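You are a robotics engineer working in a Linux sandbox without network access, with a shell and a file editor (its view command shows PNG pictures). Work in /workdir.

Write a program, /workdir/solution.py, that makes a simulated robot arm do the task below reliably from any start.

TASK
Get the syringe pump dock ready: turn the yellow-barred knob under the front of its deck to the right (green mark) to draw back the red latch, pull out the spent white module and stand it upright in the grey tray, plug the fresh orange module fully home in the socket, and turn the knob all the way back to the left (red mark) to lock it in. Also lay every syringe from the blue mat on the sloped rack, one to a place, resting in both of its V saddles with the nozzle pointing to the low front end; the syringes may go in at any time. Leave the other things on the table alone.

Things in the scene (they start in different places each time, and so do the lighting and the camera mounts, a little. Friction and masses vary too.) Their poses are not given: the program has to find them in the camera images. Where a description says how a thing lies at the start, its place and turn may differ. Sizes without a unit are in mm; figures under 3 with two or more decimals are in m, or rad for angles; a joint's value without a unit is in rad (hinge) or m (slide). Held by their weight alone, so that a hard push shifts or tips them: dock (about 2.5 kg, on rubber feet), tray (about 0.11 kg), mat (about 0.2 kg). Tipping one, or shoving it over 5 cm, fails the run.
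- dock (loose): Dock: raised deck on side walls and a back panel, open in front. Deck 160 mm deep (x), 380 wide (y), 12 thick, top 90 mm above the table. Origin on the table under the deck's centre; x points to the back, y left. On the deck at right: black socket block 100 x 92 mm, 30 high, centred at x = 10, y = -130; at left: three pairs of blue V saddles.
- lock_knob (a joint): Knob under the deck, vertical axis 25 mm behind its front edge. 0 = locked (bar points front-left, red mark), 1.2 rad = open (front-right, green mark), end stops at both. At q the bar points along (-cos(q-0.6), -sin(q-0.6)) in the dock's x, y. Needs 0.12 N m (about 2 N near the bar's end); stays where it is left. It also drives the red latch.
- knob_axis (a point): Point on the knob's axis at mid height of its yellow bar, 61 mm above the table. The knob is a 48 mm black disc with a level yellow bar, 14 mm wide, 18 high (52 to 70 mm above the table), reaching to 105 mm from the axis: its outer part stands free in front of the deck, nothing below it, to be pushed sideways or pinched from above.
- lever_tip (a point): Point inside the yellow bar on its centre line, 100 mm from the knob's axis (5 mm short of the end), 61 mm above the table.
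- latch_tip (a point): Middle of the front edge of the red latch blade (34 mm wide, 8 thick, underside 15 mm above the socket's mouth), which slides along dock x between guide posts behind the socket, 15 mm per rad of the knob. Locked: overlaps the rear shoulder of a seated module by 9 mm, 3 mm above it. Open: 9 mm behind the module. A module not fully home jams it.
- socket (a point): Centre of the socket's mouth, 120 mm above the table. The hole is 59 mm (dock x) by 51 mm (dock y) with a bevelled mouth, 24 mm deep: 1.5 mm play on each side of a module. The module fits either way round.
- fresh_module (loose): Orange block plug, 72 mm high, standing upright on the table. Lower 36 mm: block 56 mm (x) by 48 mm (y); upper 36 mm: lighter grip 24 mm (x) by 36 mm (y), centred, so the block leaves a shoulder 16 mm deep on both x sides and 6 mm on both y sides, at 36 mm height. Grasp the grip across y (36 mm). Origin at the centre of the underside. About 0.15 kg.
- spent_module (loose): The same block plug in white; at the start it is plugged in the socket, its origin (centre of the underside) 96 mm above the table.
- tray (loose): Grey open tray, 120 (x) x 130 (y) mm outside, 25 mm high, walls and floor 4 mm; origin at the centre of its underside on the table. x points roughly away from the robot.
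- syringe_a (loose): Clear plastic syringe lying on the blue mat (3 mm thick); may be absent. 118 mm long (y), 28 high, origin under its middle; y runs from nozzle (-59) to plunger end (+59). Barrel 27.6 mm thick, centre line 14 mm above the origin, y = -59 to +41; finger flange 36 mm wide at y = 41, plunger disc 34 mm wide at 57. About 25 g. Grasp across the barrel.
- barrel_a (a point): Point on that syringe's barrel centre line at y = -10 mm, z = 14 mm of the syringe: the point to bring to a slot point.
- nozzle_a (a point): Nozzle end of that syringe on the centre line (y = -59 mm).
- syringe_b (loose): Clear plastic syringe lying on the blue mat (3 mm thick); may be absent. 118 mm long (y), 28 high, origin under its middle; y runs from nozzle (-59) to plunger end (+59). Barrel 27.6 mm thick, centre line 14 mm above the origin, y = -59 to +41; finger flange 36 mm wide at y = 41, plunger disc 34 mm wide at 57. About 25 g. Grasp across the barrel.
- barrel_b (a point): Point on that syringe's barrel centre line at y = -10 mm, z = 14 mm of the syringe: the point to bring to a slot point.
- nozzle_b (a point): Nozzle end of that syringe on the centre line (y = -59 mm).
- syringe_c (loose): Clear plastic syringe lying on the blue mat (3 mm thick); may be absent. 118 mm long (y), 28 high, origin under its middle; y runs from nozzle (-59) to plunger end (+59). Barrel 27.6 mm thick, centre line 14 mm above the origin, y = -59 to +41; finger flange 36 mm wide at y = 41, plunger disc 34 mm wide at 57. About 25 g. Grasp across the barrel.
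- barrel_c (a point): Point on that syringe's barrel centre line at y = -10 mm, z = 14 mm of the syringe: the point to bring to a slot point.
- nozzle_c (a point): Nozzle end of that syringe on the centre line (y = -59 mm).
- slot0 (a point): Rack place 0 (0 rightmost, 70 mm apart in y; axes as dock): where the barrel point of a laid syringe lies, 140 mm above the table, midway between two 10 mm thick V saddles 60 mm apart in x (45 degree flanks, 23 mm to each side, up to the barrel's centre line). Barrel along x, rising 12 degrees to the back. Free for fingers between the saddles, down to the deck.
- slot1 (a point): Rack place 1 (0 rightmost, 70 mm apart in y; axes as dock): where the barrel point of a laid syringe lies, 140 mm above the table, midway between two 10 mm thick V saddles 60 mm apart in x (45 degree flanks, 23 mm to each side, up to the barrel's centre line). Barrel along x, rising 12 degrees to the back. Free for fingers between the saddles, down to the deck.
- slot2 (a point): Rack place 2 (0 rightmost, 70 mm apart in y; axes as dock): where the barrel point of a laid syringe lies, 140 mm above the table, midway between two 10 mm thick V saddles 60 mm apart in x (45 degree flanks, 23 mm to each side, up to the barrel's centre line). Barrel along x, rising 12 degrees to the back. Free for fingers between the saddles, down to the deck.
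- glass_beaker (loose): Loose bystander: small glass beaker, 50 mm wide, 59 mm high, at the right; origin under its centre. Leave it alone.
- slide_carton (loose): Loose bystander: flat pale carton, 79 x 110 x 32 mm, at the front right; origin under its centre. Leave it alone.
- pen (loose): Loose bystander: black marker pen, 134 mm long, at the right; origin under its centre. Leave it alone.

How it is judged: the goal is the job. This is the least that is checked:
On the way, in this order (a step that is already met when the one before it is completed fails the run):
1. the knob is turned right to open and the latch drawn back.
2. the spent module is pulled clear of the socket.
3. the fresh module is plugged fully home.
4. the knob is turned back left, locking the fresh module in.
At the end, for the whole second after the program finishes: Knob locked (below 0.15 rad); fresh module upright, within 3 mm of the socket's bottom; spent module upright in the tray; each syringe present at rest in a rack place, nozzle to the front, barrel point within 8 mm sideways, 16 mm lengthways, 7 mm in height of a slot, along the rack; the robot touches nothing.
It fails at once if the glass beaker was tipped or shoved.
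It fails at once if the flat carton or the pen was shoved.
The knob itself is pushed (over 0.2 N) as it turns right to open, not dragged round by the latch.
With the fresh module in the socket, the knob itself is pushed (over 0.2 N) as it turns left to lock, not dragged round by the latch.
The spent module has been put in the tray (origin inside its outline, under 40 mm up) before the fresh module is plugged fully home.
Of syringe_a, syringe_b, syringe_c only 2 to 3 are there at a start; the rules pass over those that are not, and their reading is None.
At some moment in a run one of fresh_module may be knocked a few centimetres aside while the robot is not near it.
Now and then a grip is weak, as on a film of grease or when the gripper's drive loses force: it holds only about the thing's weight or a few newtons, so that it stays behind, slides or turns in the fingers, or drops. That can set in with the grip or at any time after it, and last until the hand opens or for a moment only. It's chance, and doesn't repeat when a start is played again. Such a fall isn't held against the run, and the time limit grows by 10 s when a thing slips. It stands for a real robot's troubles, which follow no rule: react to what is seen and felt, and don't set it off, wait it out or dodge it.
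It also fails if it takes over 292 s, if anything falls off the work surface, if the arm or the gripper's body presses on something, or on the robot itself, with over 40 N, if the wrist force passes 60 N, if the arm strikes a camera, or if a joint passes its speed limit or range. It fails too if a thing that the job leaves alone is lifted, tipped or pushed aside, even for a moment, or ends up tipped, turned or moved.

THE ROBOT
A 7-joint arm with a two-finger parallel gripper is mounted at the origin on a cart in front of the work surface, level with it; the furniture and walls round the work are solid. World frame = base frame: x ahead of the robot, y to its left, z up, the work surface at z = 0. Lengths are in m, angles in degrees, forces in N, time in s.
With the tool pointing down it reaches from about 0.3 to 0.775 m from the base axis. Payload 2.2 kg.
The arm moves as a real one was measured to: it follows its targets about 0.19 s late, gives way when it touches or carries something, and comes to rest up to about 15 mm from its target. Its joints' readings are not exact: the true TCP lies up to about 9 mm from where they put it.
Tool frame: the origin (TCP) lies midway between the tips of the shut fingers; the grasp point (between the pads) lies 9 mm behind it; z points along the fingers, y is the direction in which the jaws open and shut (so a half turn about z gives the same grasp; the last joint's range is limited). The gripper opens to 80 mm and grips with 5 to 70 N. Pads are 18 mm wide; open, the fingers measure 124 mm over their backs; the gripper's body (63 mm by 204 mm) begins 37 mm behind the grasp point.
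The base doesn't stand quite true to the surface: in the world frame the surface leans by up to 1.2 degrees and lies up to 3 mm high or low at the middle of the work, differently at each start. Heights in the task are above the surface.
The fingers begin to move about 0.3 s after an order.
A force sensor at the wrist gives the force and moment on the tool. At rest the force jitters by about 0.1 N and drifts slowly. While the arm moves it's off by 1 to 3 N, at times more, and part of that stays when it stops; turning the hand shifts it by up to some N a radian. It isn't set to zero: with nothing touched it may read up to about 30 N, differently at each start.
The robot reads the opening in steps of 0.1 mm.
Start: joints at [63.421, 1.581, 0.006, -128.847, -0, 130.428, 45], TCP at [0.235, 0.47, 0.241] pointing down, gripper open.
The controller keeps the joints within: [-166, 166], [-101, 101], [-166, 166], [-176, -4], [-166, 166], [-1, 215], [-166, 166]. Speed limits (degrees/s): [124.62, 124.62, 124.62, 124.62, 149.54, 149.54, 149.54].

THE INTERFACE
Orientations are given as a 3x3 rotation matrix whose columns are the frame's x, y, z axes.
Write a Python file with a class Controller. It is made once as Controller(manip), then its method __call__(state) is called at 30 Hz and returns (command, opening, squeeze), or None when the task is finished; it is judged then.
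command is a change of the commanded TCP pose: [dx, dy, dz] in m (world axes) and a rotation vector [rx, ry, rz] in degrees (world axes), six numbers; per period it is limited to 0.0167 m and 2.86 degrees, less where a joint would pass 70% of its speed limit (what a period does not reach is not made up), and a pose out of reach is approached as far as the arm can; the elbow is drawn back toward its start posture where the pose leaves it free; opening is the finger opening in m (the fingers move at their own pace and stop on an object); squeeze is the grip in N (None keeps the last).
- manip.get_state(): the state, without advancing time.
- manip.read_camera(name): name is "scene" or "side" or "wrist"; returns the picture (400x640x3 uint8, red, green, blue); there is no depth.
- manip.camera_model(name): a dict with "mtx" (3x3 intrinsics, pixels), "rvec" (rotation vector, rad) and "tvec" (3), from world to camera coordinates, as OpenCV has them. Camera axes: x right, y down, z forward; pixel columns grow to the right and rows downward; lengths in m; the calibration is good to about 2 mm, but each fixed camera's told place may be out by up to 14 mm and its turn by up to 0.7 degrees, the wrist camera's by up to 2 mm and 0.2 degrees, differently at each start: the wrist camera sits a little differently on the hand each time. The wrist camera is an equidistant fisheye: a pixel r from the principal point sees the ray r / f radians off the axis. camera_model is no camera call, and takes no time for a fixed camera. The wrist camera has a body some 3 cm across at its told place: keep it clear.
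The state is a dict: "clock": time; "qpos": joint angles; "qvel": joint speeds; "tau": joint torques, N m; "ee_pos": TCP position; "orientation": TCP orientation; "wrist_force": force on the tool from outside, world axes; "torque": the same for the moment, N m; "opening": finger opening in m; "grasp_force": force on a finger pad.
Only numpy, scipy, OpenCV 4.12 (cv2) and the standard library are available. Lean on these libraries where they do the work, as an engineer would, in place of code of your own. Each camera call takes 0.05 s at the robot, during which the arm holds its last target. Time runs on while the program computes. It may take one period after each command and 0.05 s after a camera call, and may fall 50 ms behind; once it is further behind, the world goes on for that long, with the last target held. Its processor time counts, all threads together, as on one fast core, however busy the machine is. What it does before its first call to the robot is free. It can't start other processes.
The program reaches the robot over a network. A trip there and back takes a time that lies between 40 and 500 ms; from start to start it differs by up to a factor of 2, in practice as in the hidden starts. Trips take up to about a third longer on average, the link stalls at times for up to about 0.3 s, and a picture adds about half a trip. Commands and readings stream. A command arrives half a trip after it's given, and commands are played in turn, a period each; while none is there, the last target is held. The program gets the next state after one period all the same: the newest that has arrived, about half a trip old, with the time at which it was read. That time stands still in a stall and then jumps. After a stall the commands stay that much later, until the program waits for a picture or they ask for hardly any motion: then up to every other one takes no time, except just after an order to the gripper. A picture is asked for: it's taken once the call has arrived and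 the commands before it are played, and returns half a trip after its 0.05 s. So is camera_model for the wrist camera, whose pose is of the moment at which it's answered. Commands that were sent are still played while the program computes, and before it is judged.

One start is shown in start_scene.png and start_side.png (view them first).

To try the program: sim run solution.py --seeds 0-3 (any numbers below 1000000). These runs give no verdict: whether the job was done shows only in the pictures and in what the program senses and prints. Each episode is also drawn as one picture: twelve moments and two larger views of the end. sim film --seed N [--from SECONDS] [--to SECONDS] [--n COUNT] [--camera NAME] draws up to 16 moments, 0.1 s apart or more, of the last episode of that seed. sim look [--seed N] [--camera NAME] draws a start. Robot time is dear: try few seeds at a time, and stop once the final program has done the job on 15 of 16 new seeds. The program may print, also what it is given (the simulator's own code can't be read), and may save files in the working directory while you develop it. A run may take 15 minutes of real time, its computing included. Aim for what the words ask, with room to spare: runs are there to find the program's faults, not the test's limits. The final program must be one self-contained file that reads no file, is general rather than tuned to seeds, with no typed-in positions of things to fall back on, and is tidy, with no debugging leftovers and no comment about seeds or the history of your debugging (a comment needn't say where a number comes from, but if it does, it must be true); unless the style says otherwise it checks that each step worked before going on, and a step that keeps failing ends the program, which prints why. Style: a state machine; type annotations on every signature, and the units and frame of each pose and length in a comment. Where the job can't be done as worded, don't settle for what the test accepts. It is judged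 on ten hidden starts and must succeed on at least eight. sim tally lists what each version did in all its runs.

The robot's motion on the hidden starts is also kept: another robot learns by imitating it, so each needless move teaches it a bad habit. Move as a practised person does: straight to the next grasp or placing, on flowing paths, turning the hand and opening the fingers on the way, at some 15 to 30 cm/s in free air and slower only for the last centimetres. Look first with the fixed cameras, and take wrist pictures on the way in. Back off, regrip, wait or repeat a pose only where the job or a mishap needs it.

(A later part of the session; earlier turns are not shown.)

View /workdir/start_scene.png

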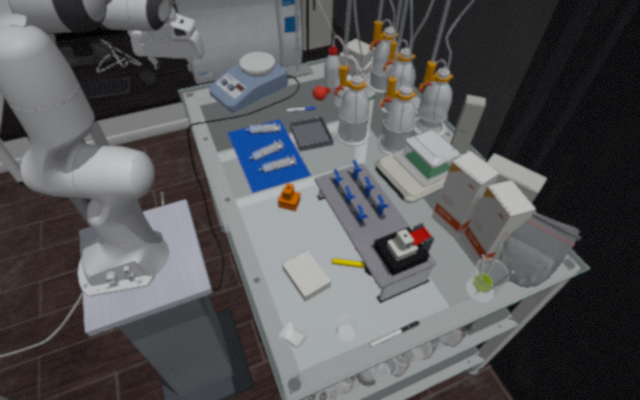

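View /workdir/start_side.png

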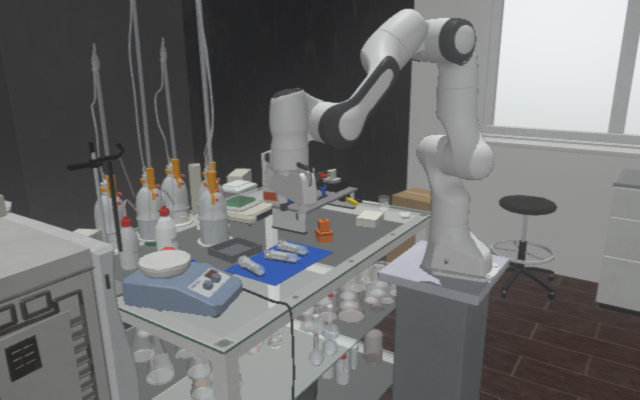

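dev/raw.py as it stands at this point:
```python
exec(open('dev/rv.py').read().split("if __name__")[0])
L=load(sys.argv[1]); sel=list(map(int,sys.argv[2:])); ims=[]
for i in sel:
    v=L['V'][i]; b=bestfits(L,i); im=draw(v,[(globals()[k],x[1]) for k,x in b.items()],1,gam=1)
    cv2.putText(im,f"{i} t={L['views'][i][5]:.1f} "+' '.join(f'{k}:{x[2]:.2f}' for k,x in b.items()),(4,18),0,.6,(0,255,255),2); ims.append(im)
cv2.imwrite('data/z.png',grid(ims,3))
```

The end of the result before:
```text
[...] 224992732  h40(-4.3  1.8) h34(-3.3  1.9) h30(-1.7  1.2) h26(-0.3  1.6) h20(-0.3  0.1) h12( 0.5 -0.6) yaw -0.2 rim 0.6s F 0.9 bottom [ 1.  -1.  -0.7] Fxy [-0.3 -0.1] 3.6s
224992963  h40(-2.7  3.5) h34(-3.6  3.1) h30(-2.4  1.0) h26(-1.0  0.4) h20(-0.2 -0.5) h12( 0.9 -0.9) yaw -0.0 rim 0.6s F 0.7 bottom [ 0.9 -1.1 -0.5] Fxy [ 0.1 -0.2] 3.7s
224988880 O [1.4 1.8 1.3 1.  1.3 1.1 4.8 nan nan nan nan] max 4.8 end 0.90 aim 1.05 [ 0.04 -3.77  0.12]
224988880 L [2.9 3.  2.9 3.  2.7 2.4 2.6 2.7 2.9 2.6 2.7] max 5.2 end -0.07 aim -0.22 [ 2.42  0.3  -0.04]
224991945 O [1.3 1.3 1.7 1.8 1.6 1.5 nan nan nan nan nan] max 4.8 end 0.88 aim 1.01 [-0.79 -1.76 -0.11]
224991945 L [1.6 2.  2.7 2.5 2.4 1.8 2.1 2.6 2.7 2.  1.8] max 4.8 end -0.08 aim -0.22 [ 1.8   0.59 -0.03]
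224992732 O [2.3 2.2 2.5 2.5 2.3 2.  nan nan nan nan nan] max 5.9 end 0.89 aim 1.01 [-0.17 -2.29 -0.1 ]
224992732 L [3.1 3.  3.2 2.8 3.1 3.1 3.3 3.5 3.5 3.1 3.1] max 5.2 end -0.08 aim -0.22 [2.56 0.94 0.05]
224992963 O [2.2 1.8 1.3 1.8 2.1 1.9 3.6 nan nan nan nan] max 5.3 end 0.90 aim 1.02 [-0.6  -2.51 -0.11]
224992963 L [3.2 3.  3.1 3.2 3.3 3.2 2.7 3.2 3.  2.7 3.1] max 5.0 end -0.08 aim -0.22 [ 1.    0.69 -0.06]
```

```bash
cd /workdir && cat > dev/v.sh <<'E'
cd /workdir; sim run solution.py --seeds $1 > /tmp/run.txt 2>&1; cat /tmp/run.txt >> data/final_runs.txt
python3 - <<'P'
import re,cv2,numpy as np
s=open('/tmp/run.txt').read()
for b in re.split(r'(?m)^(?=seed \d+: )',s)[1:]:
    L=b.split('\n'); print(L[0],L[1].split(':',2)[-1] if len(L)>1 else '')
    print('   ',' | '.join(re.sub(r' s  ',' ',l.strip()) for l in L[2:] if l.startswith('    ')))
    for l in L[2:]:
        if l and not l.startswith('  ') and 'drawn' not in l: print('  !',l)
ims=[]
for n,p in re.findall(r'seed (\d+) drawn, picture: (\S+)',s):
    im=cv2.imread(p); row=np.hstack([cv2.resize(im[:225,:300],(600,450)),cv2.resize(im[450:675,900:],(600,450)),im[675:,:600]]); cv2.putText(row,n,(10,60),0,1.2,(0,0,255),3); ims.append(row)
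cv2.imwrite('data/z.png',np.vstack(ims))
P
sim tally | tail -1
E
md5sum solution.py; sh dev/v.sh 108-111
```

View /workdir/data/z.png

```text
336022d36c1fcd3e8cd32d5948ce1826  solution.py
seed 108: ran (67.98 s, 1.02 s of it while the program computed)  9.38, 'joint_speed': 0.39}
    0.0 SURVEY | 4.7 OPEN_KNOB | 7.6 PICK_SPENT | 11.5 STOW_SPENT | 18.3 PICK_FRESH | 24.2 PLUG_FRESH | 30.9 LOCK_KNOB | 35.9 PICK_SYRINGE | 42.0 LAY_SYRINGE | 46.6 PICK_SYRINGE | 51.7 LAY_SYRINGE | 56.6 PICK_SYRINGE | 61.0 LAY_SYRINGE | 65.0 INSPECT | 66.5 DONE
seed 109: ran (73.61 s, 1.44 s of it while the program computed)  8.42, 'joint_speed': 0.48}
    0.2 SURVEY | 4.5 OPEN_KNOB | 8.0 PICK_SPENT | 12.0 STOW_SPENT | 18.9 PICK_FRESH | 23.5 PLUG_FRESH | 31.6 LOCK_KNOB | 36.7 PICK_SYRINGE | 42.4 LAY_SYRINGE | 47.6 PICK_SYRINGE | 52.8 LAY_SYRINGE | 57.7 PICK_SYRINGE | 64.2 LAY_SYRINGE | 70.3 INSPECT | 72.0 DONE
seed 110: ran (59.95 s, 0.91 s of it while the program computed)  11.99, 'joint_speed': 0.52}
    0.0 SURVEY | 4.6 OPEN_KNOB | 7.6 PICK_SPENT | 11.5 STOW_SPENT | 18.3 PICK_FRESH | 22.7 PLUG_FRESH | 31.3 LOCK_KNOB | 36.5 PICK_SYRINGE | 41.6 LAY_SYRINGE | 46.4 PICK_SYRINGE | 52.0 LAY_SYRINGE | 57.0 INSPECT | 58.5 DONE
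seed 111: ran (58.65 s, 0.78 s of it while the program computed)  12.19, 'joint_speed': 0.46}
    0.0 SURVEY | 4.7 OPEN_KNOB | 7.6 PICK_SPENT | 11.3 STOW_SPENT | 18.2 PICK_FRESH | 22.9 PLUG_FRESH | 30.4 LOCK_KNOB | 35.5 PICK_SYRINGE | 40.4 LAY_SYRINGE | 44.7 PICK_SYRINGE | 50.5 LAY_SYRINGE | 55.8 INSPECT | 57.2 DONE
  ! 4 run
version 17, solution.py as it stands: 4 runs, on seeds 108-111; peak wrist force 12 N, highest fall 0 mm, largest shift of a thing to be left alone 0 mm
```

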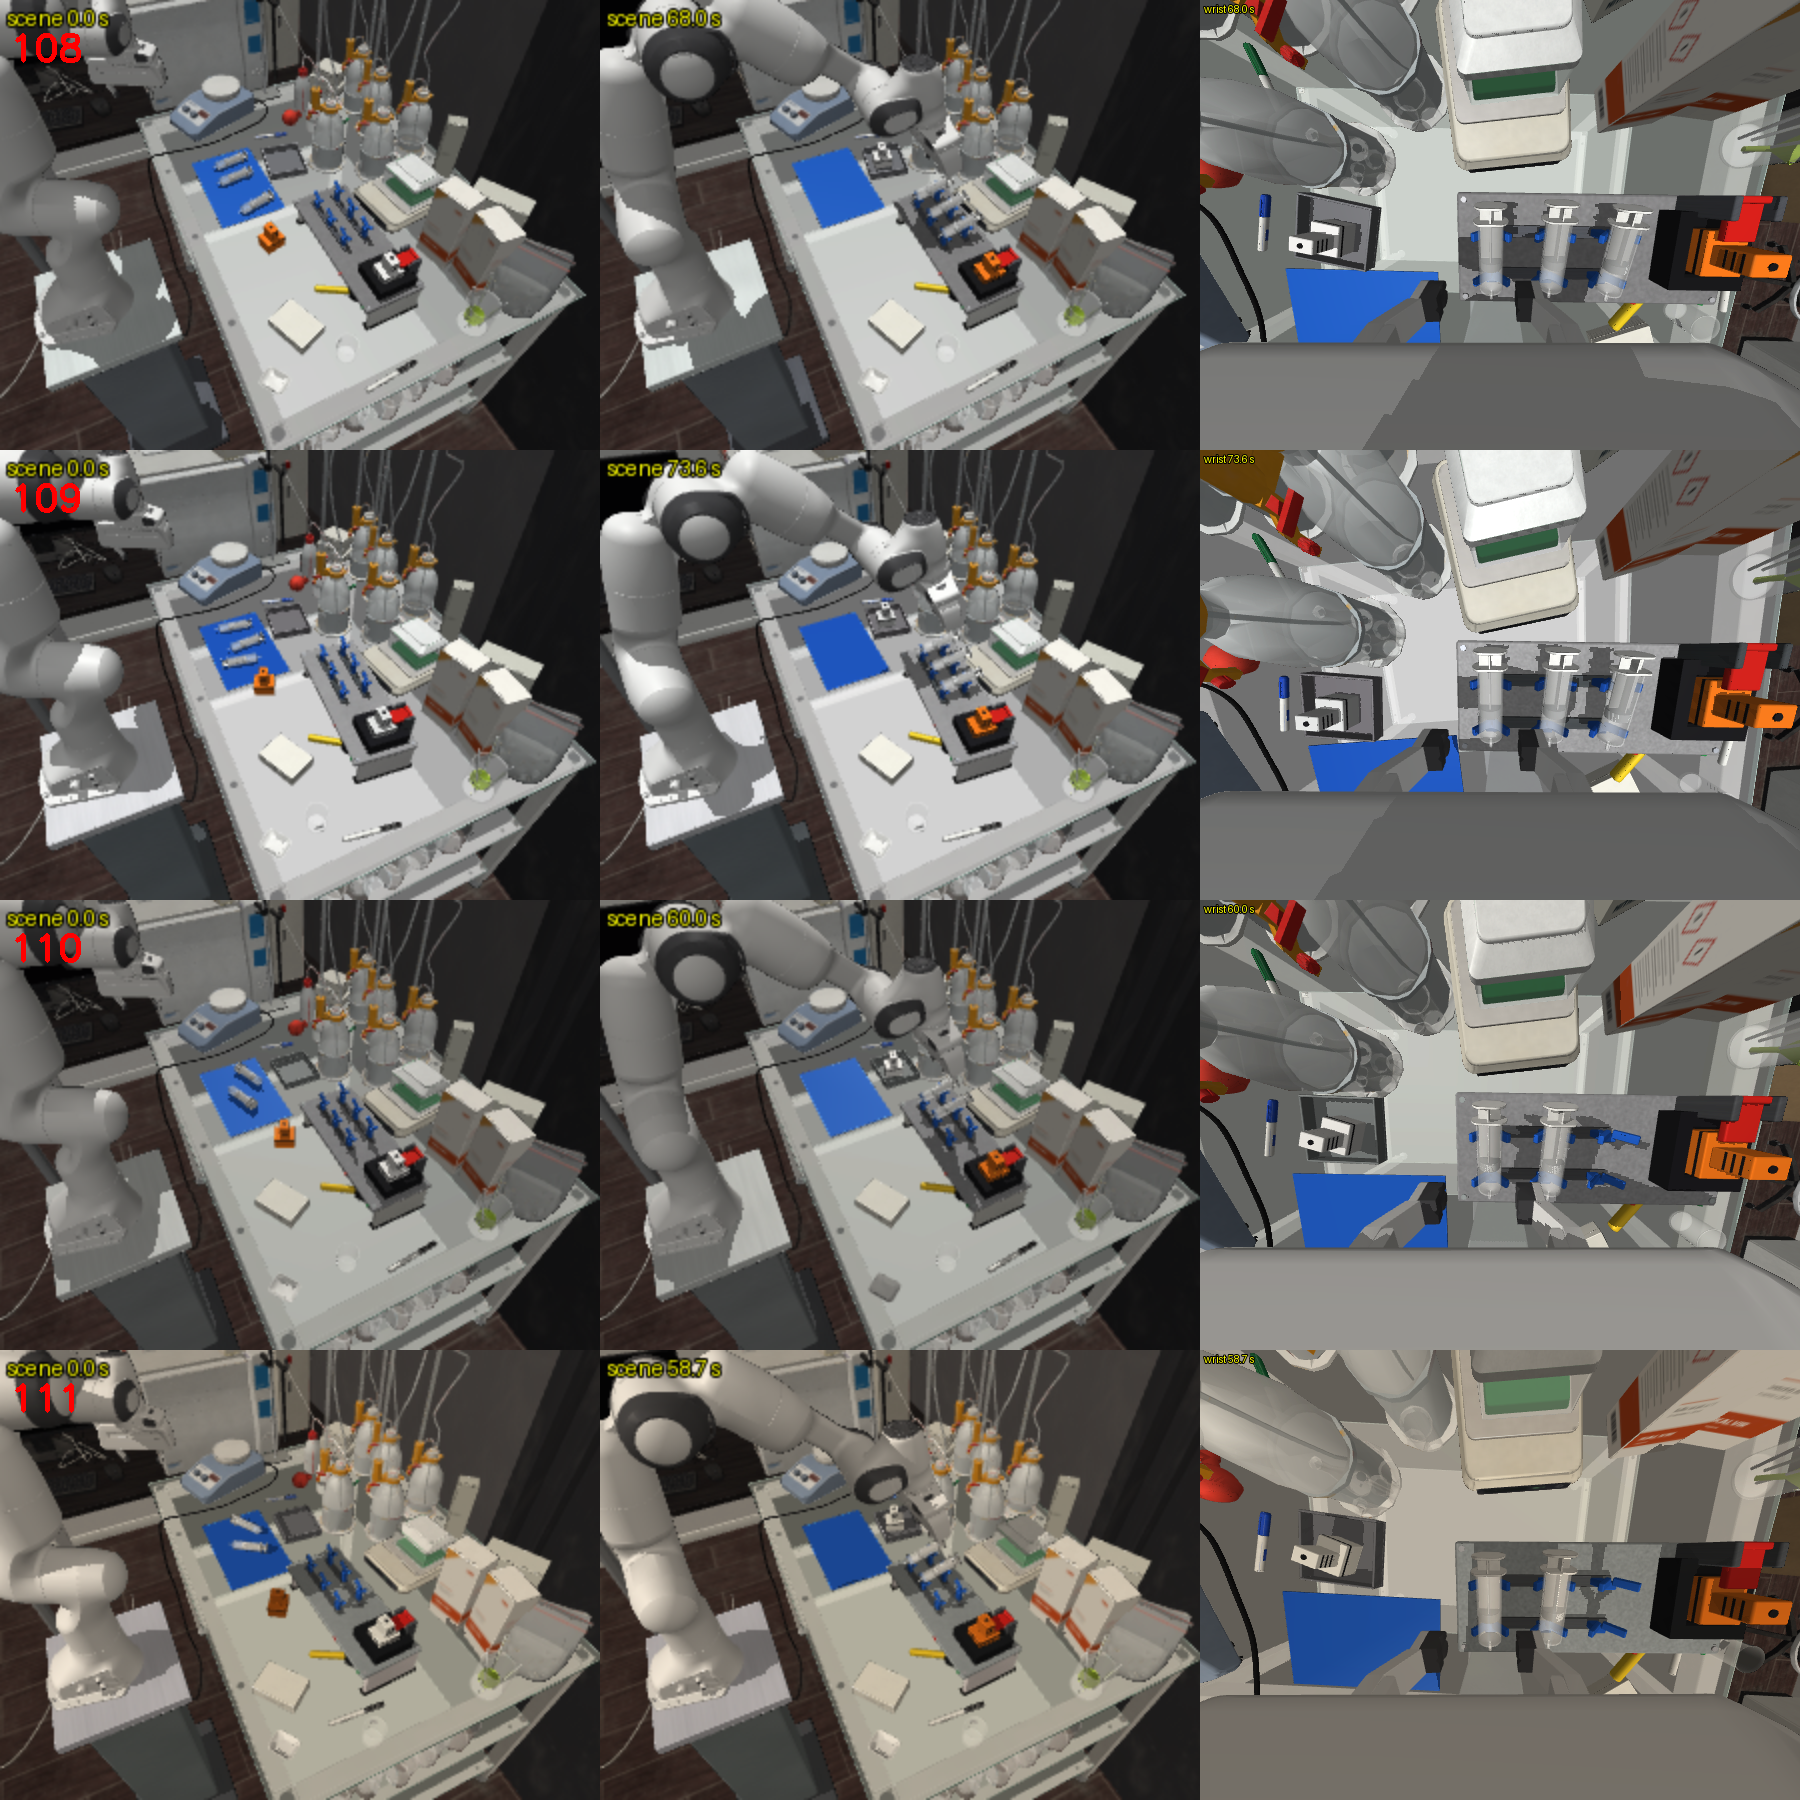

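```bash
cd /workdir && sed -n '/^UP = /,/^def pinch/p' solution.py; sed -n '/def turn_knob/,/def open_knob/p' solution.py; grep -n -i -E "seed|debug|todo|open\(|print\(" solution.py; grep -n "#" solution.py | cut -c1-170 | sed -n 1,200p
```

```text
UP = np.array([0.0, 0.0, 1.0])
MAX_MISHAPS = 7          # with one thing, or with the knob, before the program gives up
LAST_START = 285.0       # s; no step is begun later than this
JAW_SPARE = 0.020        # m by which the open jaws are wider than what they take
LOOK_DISTANCE = 0.065    # m short of a grasp at which the wrist picture is taken
FULL_OPENING = 0.08      # m
MAX_PLACING_TILT = 25.0  # degrees; a thing held more askew is set down and taken again
SMALL_TURN = 25.0        # degrees that the hand can turn while it comes in
MAX_SLANT = 62.0         # degrees of the fingers from straight down
REGRASP_COST = 800.0     # degrees of needless turning that are as bad as setting a thing down once more
HOPELESS_COST = 12000.0  # degrees; a grasp that costs more runs the hand into something
KNOB_TOLERANCE = 0.1     # rad from an end stop
PLUG_DRIFT = 0.0013      # m along the dock's x by which a module that is slowly lowered runs off its aim


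class State(Enum):
    """The states of the job, in their usual order."""
    SURVEY = auto()
    OPEN_KNOB = auto()
    PICK_SPENT = auto()
    STOW_SPENT = auto()
    PICK_FRESH = auto()
    PLUG_FRESH = auto()
    LOCK_KNOB = auto()
    PICK_SYRINGE = auto()
    LAY_SYRINGE = auto()
    INSPECT = auto()
    RECOVER = auto()
    SEARCH = auto()
    SET_STRAIGHT = auto()
    PULL_OUT = auto()
    DONE = auto()
    FAILED = auto()


@dataclass
class Grasp:
    """A way to take a thing: the TCP in the thing's frame (m), the width gripped (m), and a cost
    in degrees of needless turning."""
    hand: Pose
    width: float
    cost: float
    drags: bool = False  # it is only good for sliding the thing, and may turn it

    @property
    def opening(self) -> float:
        """Opening (m) with which the fingers come in."""
        return min(self.width + JAW_SPARE, FULL_OPENING)


@dataclass(frozen=True)
class Sweep:
    """A way to turn the knob, the hand moving on a circle about its axis. Pairs are for start and end."""
    stop: float                   # rad: the end stop to reach
    opening: float                # m
    radius: float                 # m from the axis
    heights: tuple[float, float]  # m of the TCP above the table
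    yaws: tuple[float, float]     # degrees of the hand in the dock frame
    run_up: float                 # rad behind the bar at which the hand comes down
    lead: float                   # rad by which the hand trails the bar that it pushes
    overrun: float                # rad beyond the stop at which the path ends, as the arm gives way
    resistance: float             # N that mean the stop: more than the bar needs, less than shifts the dock


# Shut fingers push the bar open from its left. The beaker may stand just right of the open bar, so
# to lock it the fingers straddle it instead, nearer the axis and at the height of the beaker's rim.
OPENING = Sweep(KNOB_OPEN, 0.0, 0.090, (0.051, 0.051), (0.0, 0.0), run_up=0.35, lead=0.31, overrun=0.18,
                resistance=3.7)
LOCKING = Sweep(0.0, 0.030, 0.077, (0.061, 0.054), (34.0, -12.0), run_up=0.0, lead=0.08, overrun=0.30,
                resistance=6.0)


def pinch(point: Sequence[float], yaw: float, pitch: float = 0.0, roll: float = 0.0) -> Pose:
    def turn_knob(self, sweep: Sweep) -> Steps[State]:
        """Come down to the bar, sweep it round until its end stop is felt, and check its angle."""
        arm, world, sense = self.arm, self.world, np.sign(sweep.stop - KNOB_OPEN / 2)
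        self.thing = None
        angles = np.linspace(world.knob - sense * sweep.run_up, sweep.stop + sense * (sweep.overrun - sweep.lead), 40)
        to_go = sense * (sweep.stop - angles) - sweep.lead
        heights, yaws = (np.interp(to_go, (0, KNOB_OPEN), pair[::-1]) for pair in (sweep.heights, sweep.yaws))
        aims = np.array([self.round_knob(angle, sweep.radius, height, yaw)
                         for angle, height, yaw in zip(angles, heights, yaws)])
        yield from self.travel(aims[0], sweep.opening, drop=0.045)
        onward, rest = unit(aims[-1, :3] - aims[-2, :3]), arm.force

        def stopped() -> bool:
            """Whether the bar pushes back as it does at its end stop or, before that, when it is jammed."""
            if arm.force[2] - rest[2] > 10:
                raise Mishap("the fingers landed on something")
            due = np.linalg.norm(arm.aim[:2] - aims[-1, :2]) < sweep.overrun * sweep.radius
            return bool((rest - arm.force) @ onward > (sweep.resistance if due else 7.5))

        speeds = np.interp(to_go, (-0.06, 0.25), (0.022, NEAR_SPEED)) * (1 + np.ptp(yaws) / 60 * (to_go > 0))
        if not (yield from arm.follow(np.c_[aims, speeds], Tracking.FROZEN, stopped)):
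            yield from arm.hold(0.3, Tracking.FROZEN, stopped)
        yield from arm.tick(arm.aim - np.r_[0.011 * onward, 0, 0, 0], Tracking.FROZEN)  # stop pushing at once
        self.way_out = 0.03 * UP - 0.005 * onward
        world.see_knob(arm.wrist_view())
        if abs(world.knob - sweep.stop) > KNOB_TOLERANCE:
            raise Mishap(f"the knob stopped at {world.knob:.2f} rad")
        return self.next_state()

    # ---- states

    def survey(self) -> Steps[State]:
        """Find everything with the scene camera, and the dock more exactly on the way to its knob."""
        self.world = World(self.arm.fixed_view("scene"))
        yield from self.travel(self.over_knob(), opening=0.0)
        view = yield from self.look()
        self.world.calibrate_scene(view)
        self.world.see_knob(view)
        return self.next_state()

    def open_knob(self) -> Steps[State]:
1385:        print(f"{self.arm.clock:5.1f} s  {text}")
31:Command = tuple[Array, float, float]  # change of pose (m, degrees; world axes), opening (m), squeeze (N)
35:MM = 0.001  # m
38:# ------------------------------------------------------------------------------------ geometry
107:    STRIPE = auto()  # a narrow black line across the z axis, which shows only when it faces the camera
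108:    PALE = auto()   # uncoloured and bright: the white module, the syringes
109:    RIM = auto()    # a thin pale plate, whose edges show against its own faces too
110:    GREY = auto()   # uncoloured, may be brighter or darker than its background
111:    UNSEEN = auto()  # only hides other parts
147:        # Face planes (outward normal, offset in m) of every part, padded with repeats.
188:        hidden = near.max(1) < np.minimum(far.min(1), 1)  # so far: by its bounding box
203:# -------------------------------------------------------------------------------------- things
205:# Dock frame: origin on the table under the deck's centre, x to the back, y left; m.
206:SEAT = pose_of((0.010, -0.130, 0.096))  # a module that is fully home
207:SOCKET_DEPTH = 0.024                    # m
208:KNOB_AXIS = (-0.055, -0.120, 0.0)       # m, on the table
209:KNOB_OPEN = 1.2                         # rad; 0 is locked
210:DECK_FRONT = -0.080                     # m, x of the deck's front edge
211:DECK_UNDERSIDE = 0.078                  # m above the table
212:# A syringe's frame here has its origin on the centre line, midway, and x from nozzle to plunger.
213:# Its barrel point is at x = -0.010 m. RACK_PLACES are the poses of laid syringes in the dock frame.
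216:SYRINGE_ON_MAT = 0.017                  # m, centre line above the table
217:TRAY_FLOOR = 0.004                      # m above the table
262:# Shapes for fitting to pictures (mm, each in its thing's frame; the spacing of edge points is in m).
274:# Coarse solids for keeping clear (mm, each in its thing's frame).
283:TABLE_HULL = Shape([box((0, 0, -56), (2000, 2000, 100))], 1.0)  # a little low: fingers may come close
284:# Tall glassware stands behind the tray; the hand stays out of that space.
288:# -------------------------------------------------------------------------------------- vision
290:# Hue and its tolerance (degrees) of the coloured things.
369:Placed = tuple[Shape, Pose]  # a shape and its pose in the world frame (m)
370:# Points (m, shape's frame), unit directions out of the shape and across the line of sight, tones.
419:    # The edge lies at the centre of the change in light (pixel value squared) round the best place.
453:        share = 1 / np.repeat(np.maximum(counts, 50), counts)  # of each point in its picture's evidence
460:        tolerance = np.maximum(0.5 * MM * np.linalg.norm(jacobian[:, :3], axis=1), 1.1)  # pixels
523:    if len(views) > 1:  # pictures taken side by side disagree along y if the height is a little wrong
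540:# ----------------------------------------------------------------------------- finding things
542:REACH = (0.28, 0.80)  # m from the base axis: nothing outside this ring can be part of the job
543:RESTING_LEEWAY = (10, 10, 1, 0.3, 0.3, 8)  # mm and degrees, for fitting a thing that rests on the table
630:# -------------------------------------------------------------------------------------- motion
632:PERIOD = 1 / 30        # s
633:LOOP_DELAY = 0.33      # s from giving a command to reading its effect: the arm's lag and the network
634:PICTURE_AGE = 0.09     # s by which a picture is older than the reading that comes back with it
635:FREE_SPEED = 0.28      # m/s
636:NEAR_SPEED = 0.11      # m/s, within a few centimetres of things
637:TOUCH_SPEED = 0.035    # m/s, into contact
638:ACCELERATION = 0.6     # m/s^2
639:TURN_LENGTH = 0.0038   # m of travel that take as long as one degree of turn
640:BUMP_FORCE = 25.0      # N; more than this is a collision
641:PAD_DEPTH = 0.009      # m from the TCP back to the grasp point
642:# Hand yaw less the hand's bearing from the base (degrees) that keeps the last joint in range.
644:DOWNWARD = np.diag([1.0, -1.0, -1.0, 1.0])  # tool frame of a hand that points straight down
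646:# Each joint's frame in the one before it, from its reach (m), rise (m) and twist (degrees).
649:FLANGE = pose_of((0, 0, 0.2194), -45)  # the TCP in the last joint's frame, m
650:START_POSTURE = np.array([63.4, 1.6, 0, -128.8, 0, 130.4, 45])  # degrees
651:POSTURE_PULL = np.array([0, 1, 1, 1, 1, 1, 0]) * 0.03  # share of the way back to it per step, where free
652:JOINT_SPEEDS = 0.52 * np.repeat([124.6, 149.5], [4, 3])  # degrees/s that a move may use
653:# Degrees; inside the joints' ranges, and keeping the elbow bent and the wrist from turning over.
659:    LOOSE = auto()   # nothing: fast travel
660:    EXACT = auto()   # it is corrected: the hand is free and slow
661:    LEVEL = auto()   # likewise, but not in height
662:    FROZEN = auto()  # the correction stays as it is: the hand touches something, or takes a picture
698:    for index in [0, 0, *range(len(aims))]:  # the first steps only bring the arm on to the path
746:        # A hand that is turned while it is tilted can wind up the wrist, so it does one after the other.
778:    effort = (np.abs(np.gradient(joint_track(joints, aims[some]), marks[some], axis=0)) / JOINT_SPEEDS).max(1)  # s/m
780:    squares = np.min([dense[:, 6], by_joints, np.sqrt(ACCELERATION / (bend + 1e-6))], 0) ** 2  # of the speeds
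798:        self.sent = self.aim.copy()      # the commanded pose, as an aim
799:        self.bias = np.zeros(6)          # added to the aim to make up for friction and load
800:        self.history: deque[Array] = deque(maxlen=45)  # clock (s) and commanded pose
801:        self.opening = 0.08              # m, as ordered
802:        self.squeeze = 20.0              # N
803:        self.held_width: float | None = None  # m, while something is gripped
804:        self.guarded = True              # whether a large force is a mishap
805:        self.tare = self.raw_force       # N, world axes
808:        self.wrist_mount = inv(self.hand) @ camera_pose(model)  # camera in the tool frame, m
854:        # The shortfall along a moving axis is mostly error in the delay, so it is not believed.
906:        # What the controller could not reach in a period is not made up, so take up any such loss.
957:# --------------------------------------------------------------------------------------- world
959:CLEARANCE = 0.025  # m kept from things while travelling
960:LOOSE_LEEWAY = (12, 12, 12, 14, 14, 14)  # mm and degrees, for fitting a thing that may lie anyhow
969:    pose: Pose             # where it was last seen
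970:    home: Pose             # where it was at the start
971:    placed: bool = False   # it is where it belongs
972:    dropped: bool = False  # it may lie anyhow
973:    touched: bool = False  # the fingers have closed on it
974:    lost: bool = False     # it must be searched for
985:    if thing.shape is SYRINGE:  # pitch, turn about its own z axis, span of yaws that differ
1010:        self.first_view, self.first_dock = view, dock.pose  # as the scene camera has them
1012:        self.knob = 0.0                 # rad
1013:        self.scene_shift = np.zeros(3)  # m: corrects places found with the scene camera
1185:                     for level in (0.025, 0.125))  # m: on the table, on the deck
1200:        # Height (m above the table) of what it may rest on, and whether it leans on something else.
1224:# ------------------------------------------------------------------------------------- the job
1227:MAX_MISHAPS = 7          # with one thing, or with the knob, before the program gives up
1228:LAST_START = 285.0       # s; no step is begun later than this
1229:JAW_SPARE = 0.020        # m by which the open jaws are wider than what they take
1230:LOOK_DISTANCE = 0.065    # m short of a grasp at which the wrist picture is taken
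1231:FULL_OPENING = 0.08      # m
1232:MAX_PLACING_TILT = 25.0  # degrees; a thing held more askew is set down and taken again
1233:SMALL_TURN = 25.0        # degrees that the hand can turn while it comes in
1234:MAX_SLANT = 62.0         # degrees of the fingers from straight down
1235:REGRASP_COST = 800.0     # degrees of needless turning that are as bad as setting a thing down once more
1236:HOPELESS_COST = 12000.0  # degrees; a grasp that costs more runs the hand into something
1237:KNOB_TOLERANCE = 0.1     # rad from an end stop
1238:PLUG_DRIFT = 0.0013      # m along the dock's x by which a module that is slowly lowered runs off its aim
1268:    drags: bool = False  # it is only good for sliding the thing, and may turn it
1279:    stop: float                   # rad: the end stop to reach
1280:    opening: float                # m
1281:    radius: float                 # m from the axis
1282:    heights: tuple[float, float]  # m of the TCP above the table
1283:    yaws: tuple[float, float]     # degrees of the hand in the dock frame
1284:    run_up: float                 # rad behind the bar at which the hand comes down
1285:    lead: float                   # rad by which the hand trails the bar that it pushes
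1286:    overrun: float                # rad beyond the stop at which the path ends, as the arm gives way
1287:    resistance: float             # N that mean the stop: more than the bar needs, less than shifts the dock
1290:# Shut fingers push the bar open from its left. The beaker may stand just right of the open bar, so
1291:# to lock it the fingers straddle it instead, nearer the axis and at the height of the beaker's rim.
1305:    options = []  # TCP in the module's frame, width (m), cost (degrees)
1309:            cost = 12 * abs(pitch) + 270 * narrow  # across the narrow side only if there is no room otherwise
1311:            cost = REGRASP_COST + pitch ** 2 / 15  # it has to be stood up and taken again
1313:            cost = 2.3 * REGRASP_COST + (abs(pitch) - 90) ** 2 / 15  # it can only be laid down somewhere handier
1319:    for yaw, roll in product(range(0, 360, 15), (-90, 90)):  # end to end
1342:        self.world: World                # made by the survey
1343:        self.thing: Thing | None = None  # what is being worked on
1344:        self.grip: Pose | None = None    # the held thing in the tool frame, m
1345:        self.source = np.eye(4)          # where the held thing was taken from: world frame, m
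1346:        self.way_out = np.zeros(3)       # m, world axes: straight move that frees the hand for travel
1348:        self.start = self.arm.aim        # aim at which the hand hides nothing from the scene camera
1406:    # ---- moving
1496:    # ---- taking and putting down
1544:        # The jaws have centred and squared the thing; its place along the other axes is as seen.
1556:                arm.opening = 0.0  # they start late enough, and have room below
1561:            # Fingertips that rest on the mat would drag it as they close.
1571:        # The jaws leave it free to slide between them and to turn about their axis.
1639:    # ---- the knob
1671:        yield from arm.tick(arm.aim - np.r_[0.011 * onward, 0, 0, 0], Tracking.FROZEN)  # stop pushing at once
1678:    # ---- states
1769:        # Across the narrow side a finger stands just in front of the latch.
1785:            # It comes down slowly enough to be centred, and leans on the rim with a few newtons at
1786:            # most; if it rests there, it is slid round in a small spiral until it drops in.
1807:        alongs = (-0.004, -0.014, 0.002) + (-0.022, -0.032, 0.018) * syringe.dropped  # m, syringe frame
1886:            # A knob that will not lock means that the module is not home after all.
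1890:        thing.lost |= bumped and thing.dropped  # a sighting that led the hand into something is not trusted
1904:        # Only a camera turned towards the robot sees in under the deck.
```

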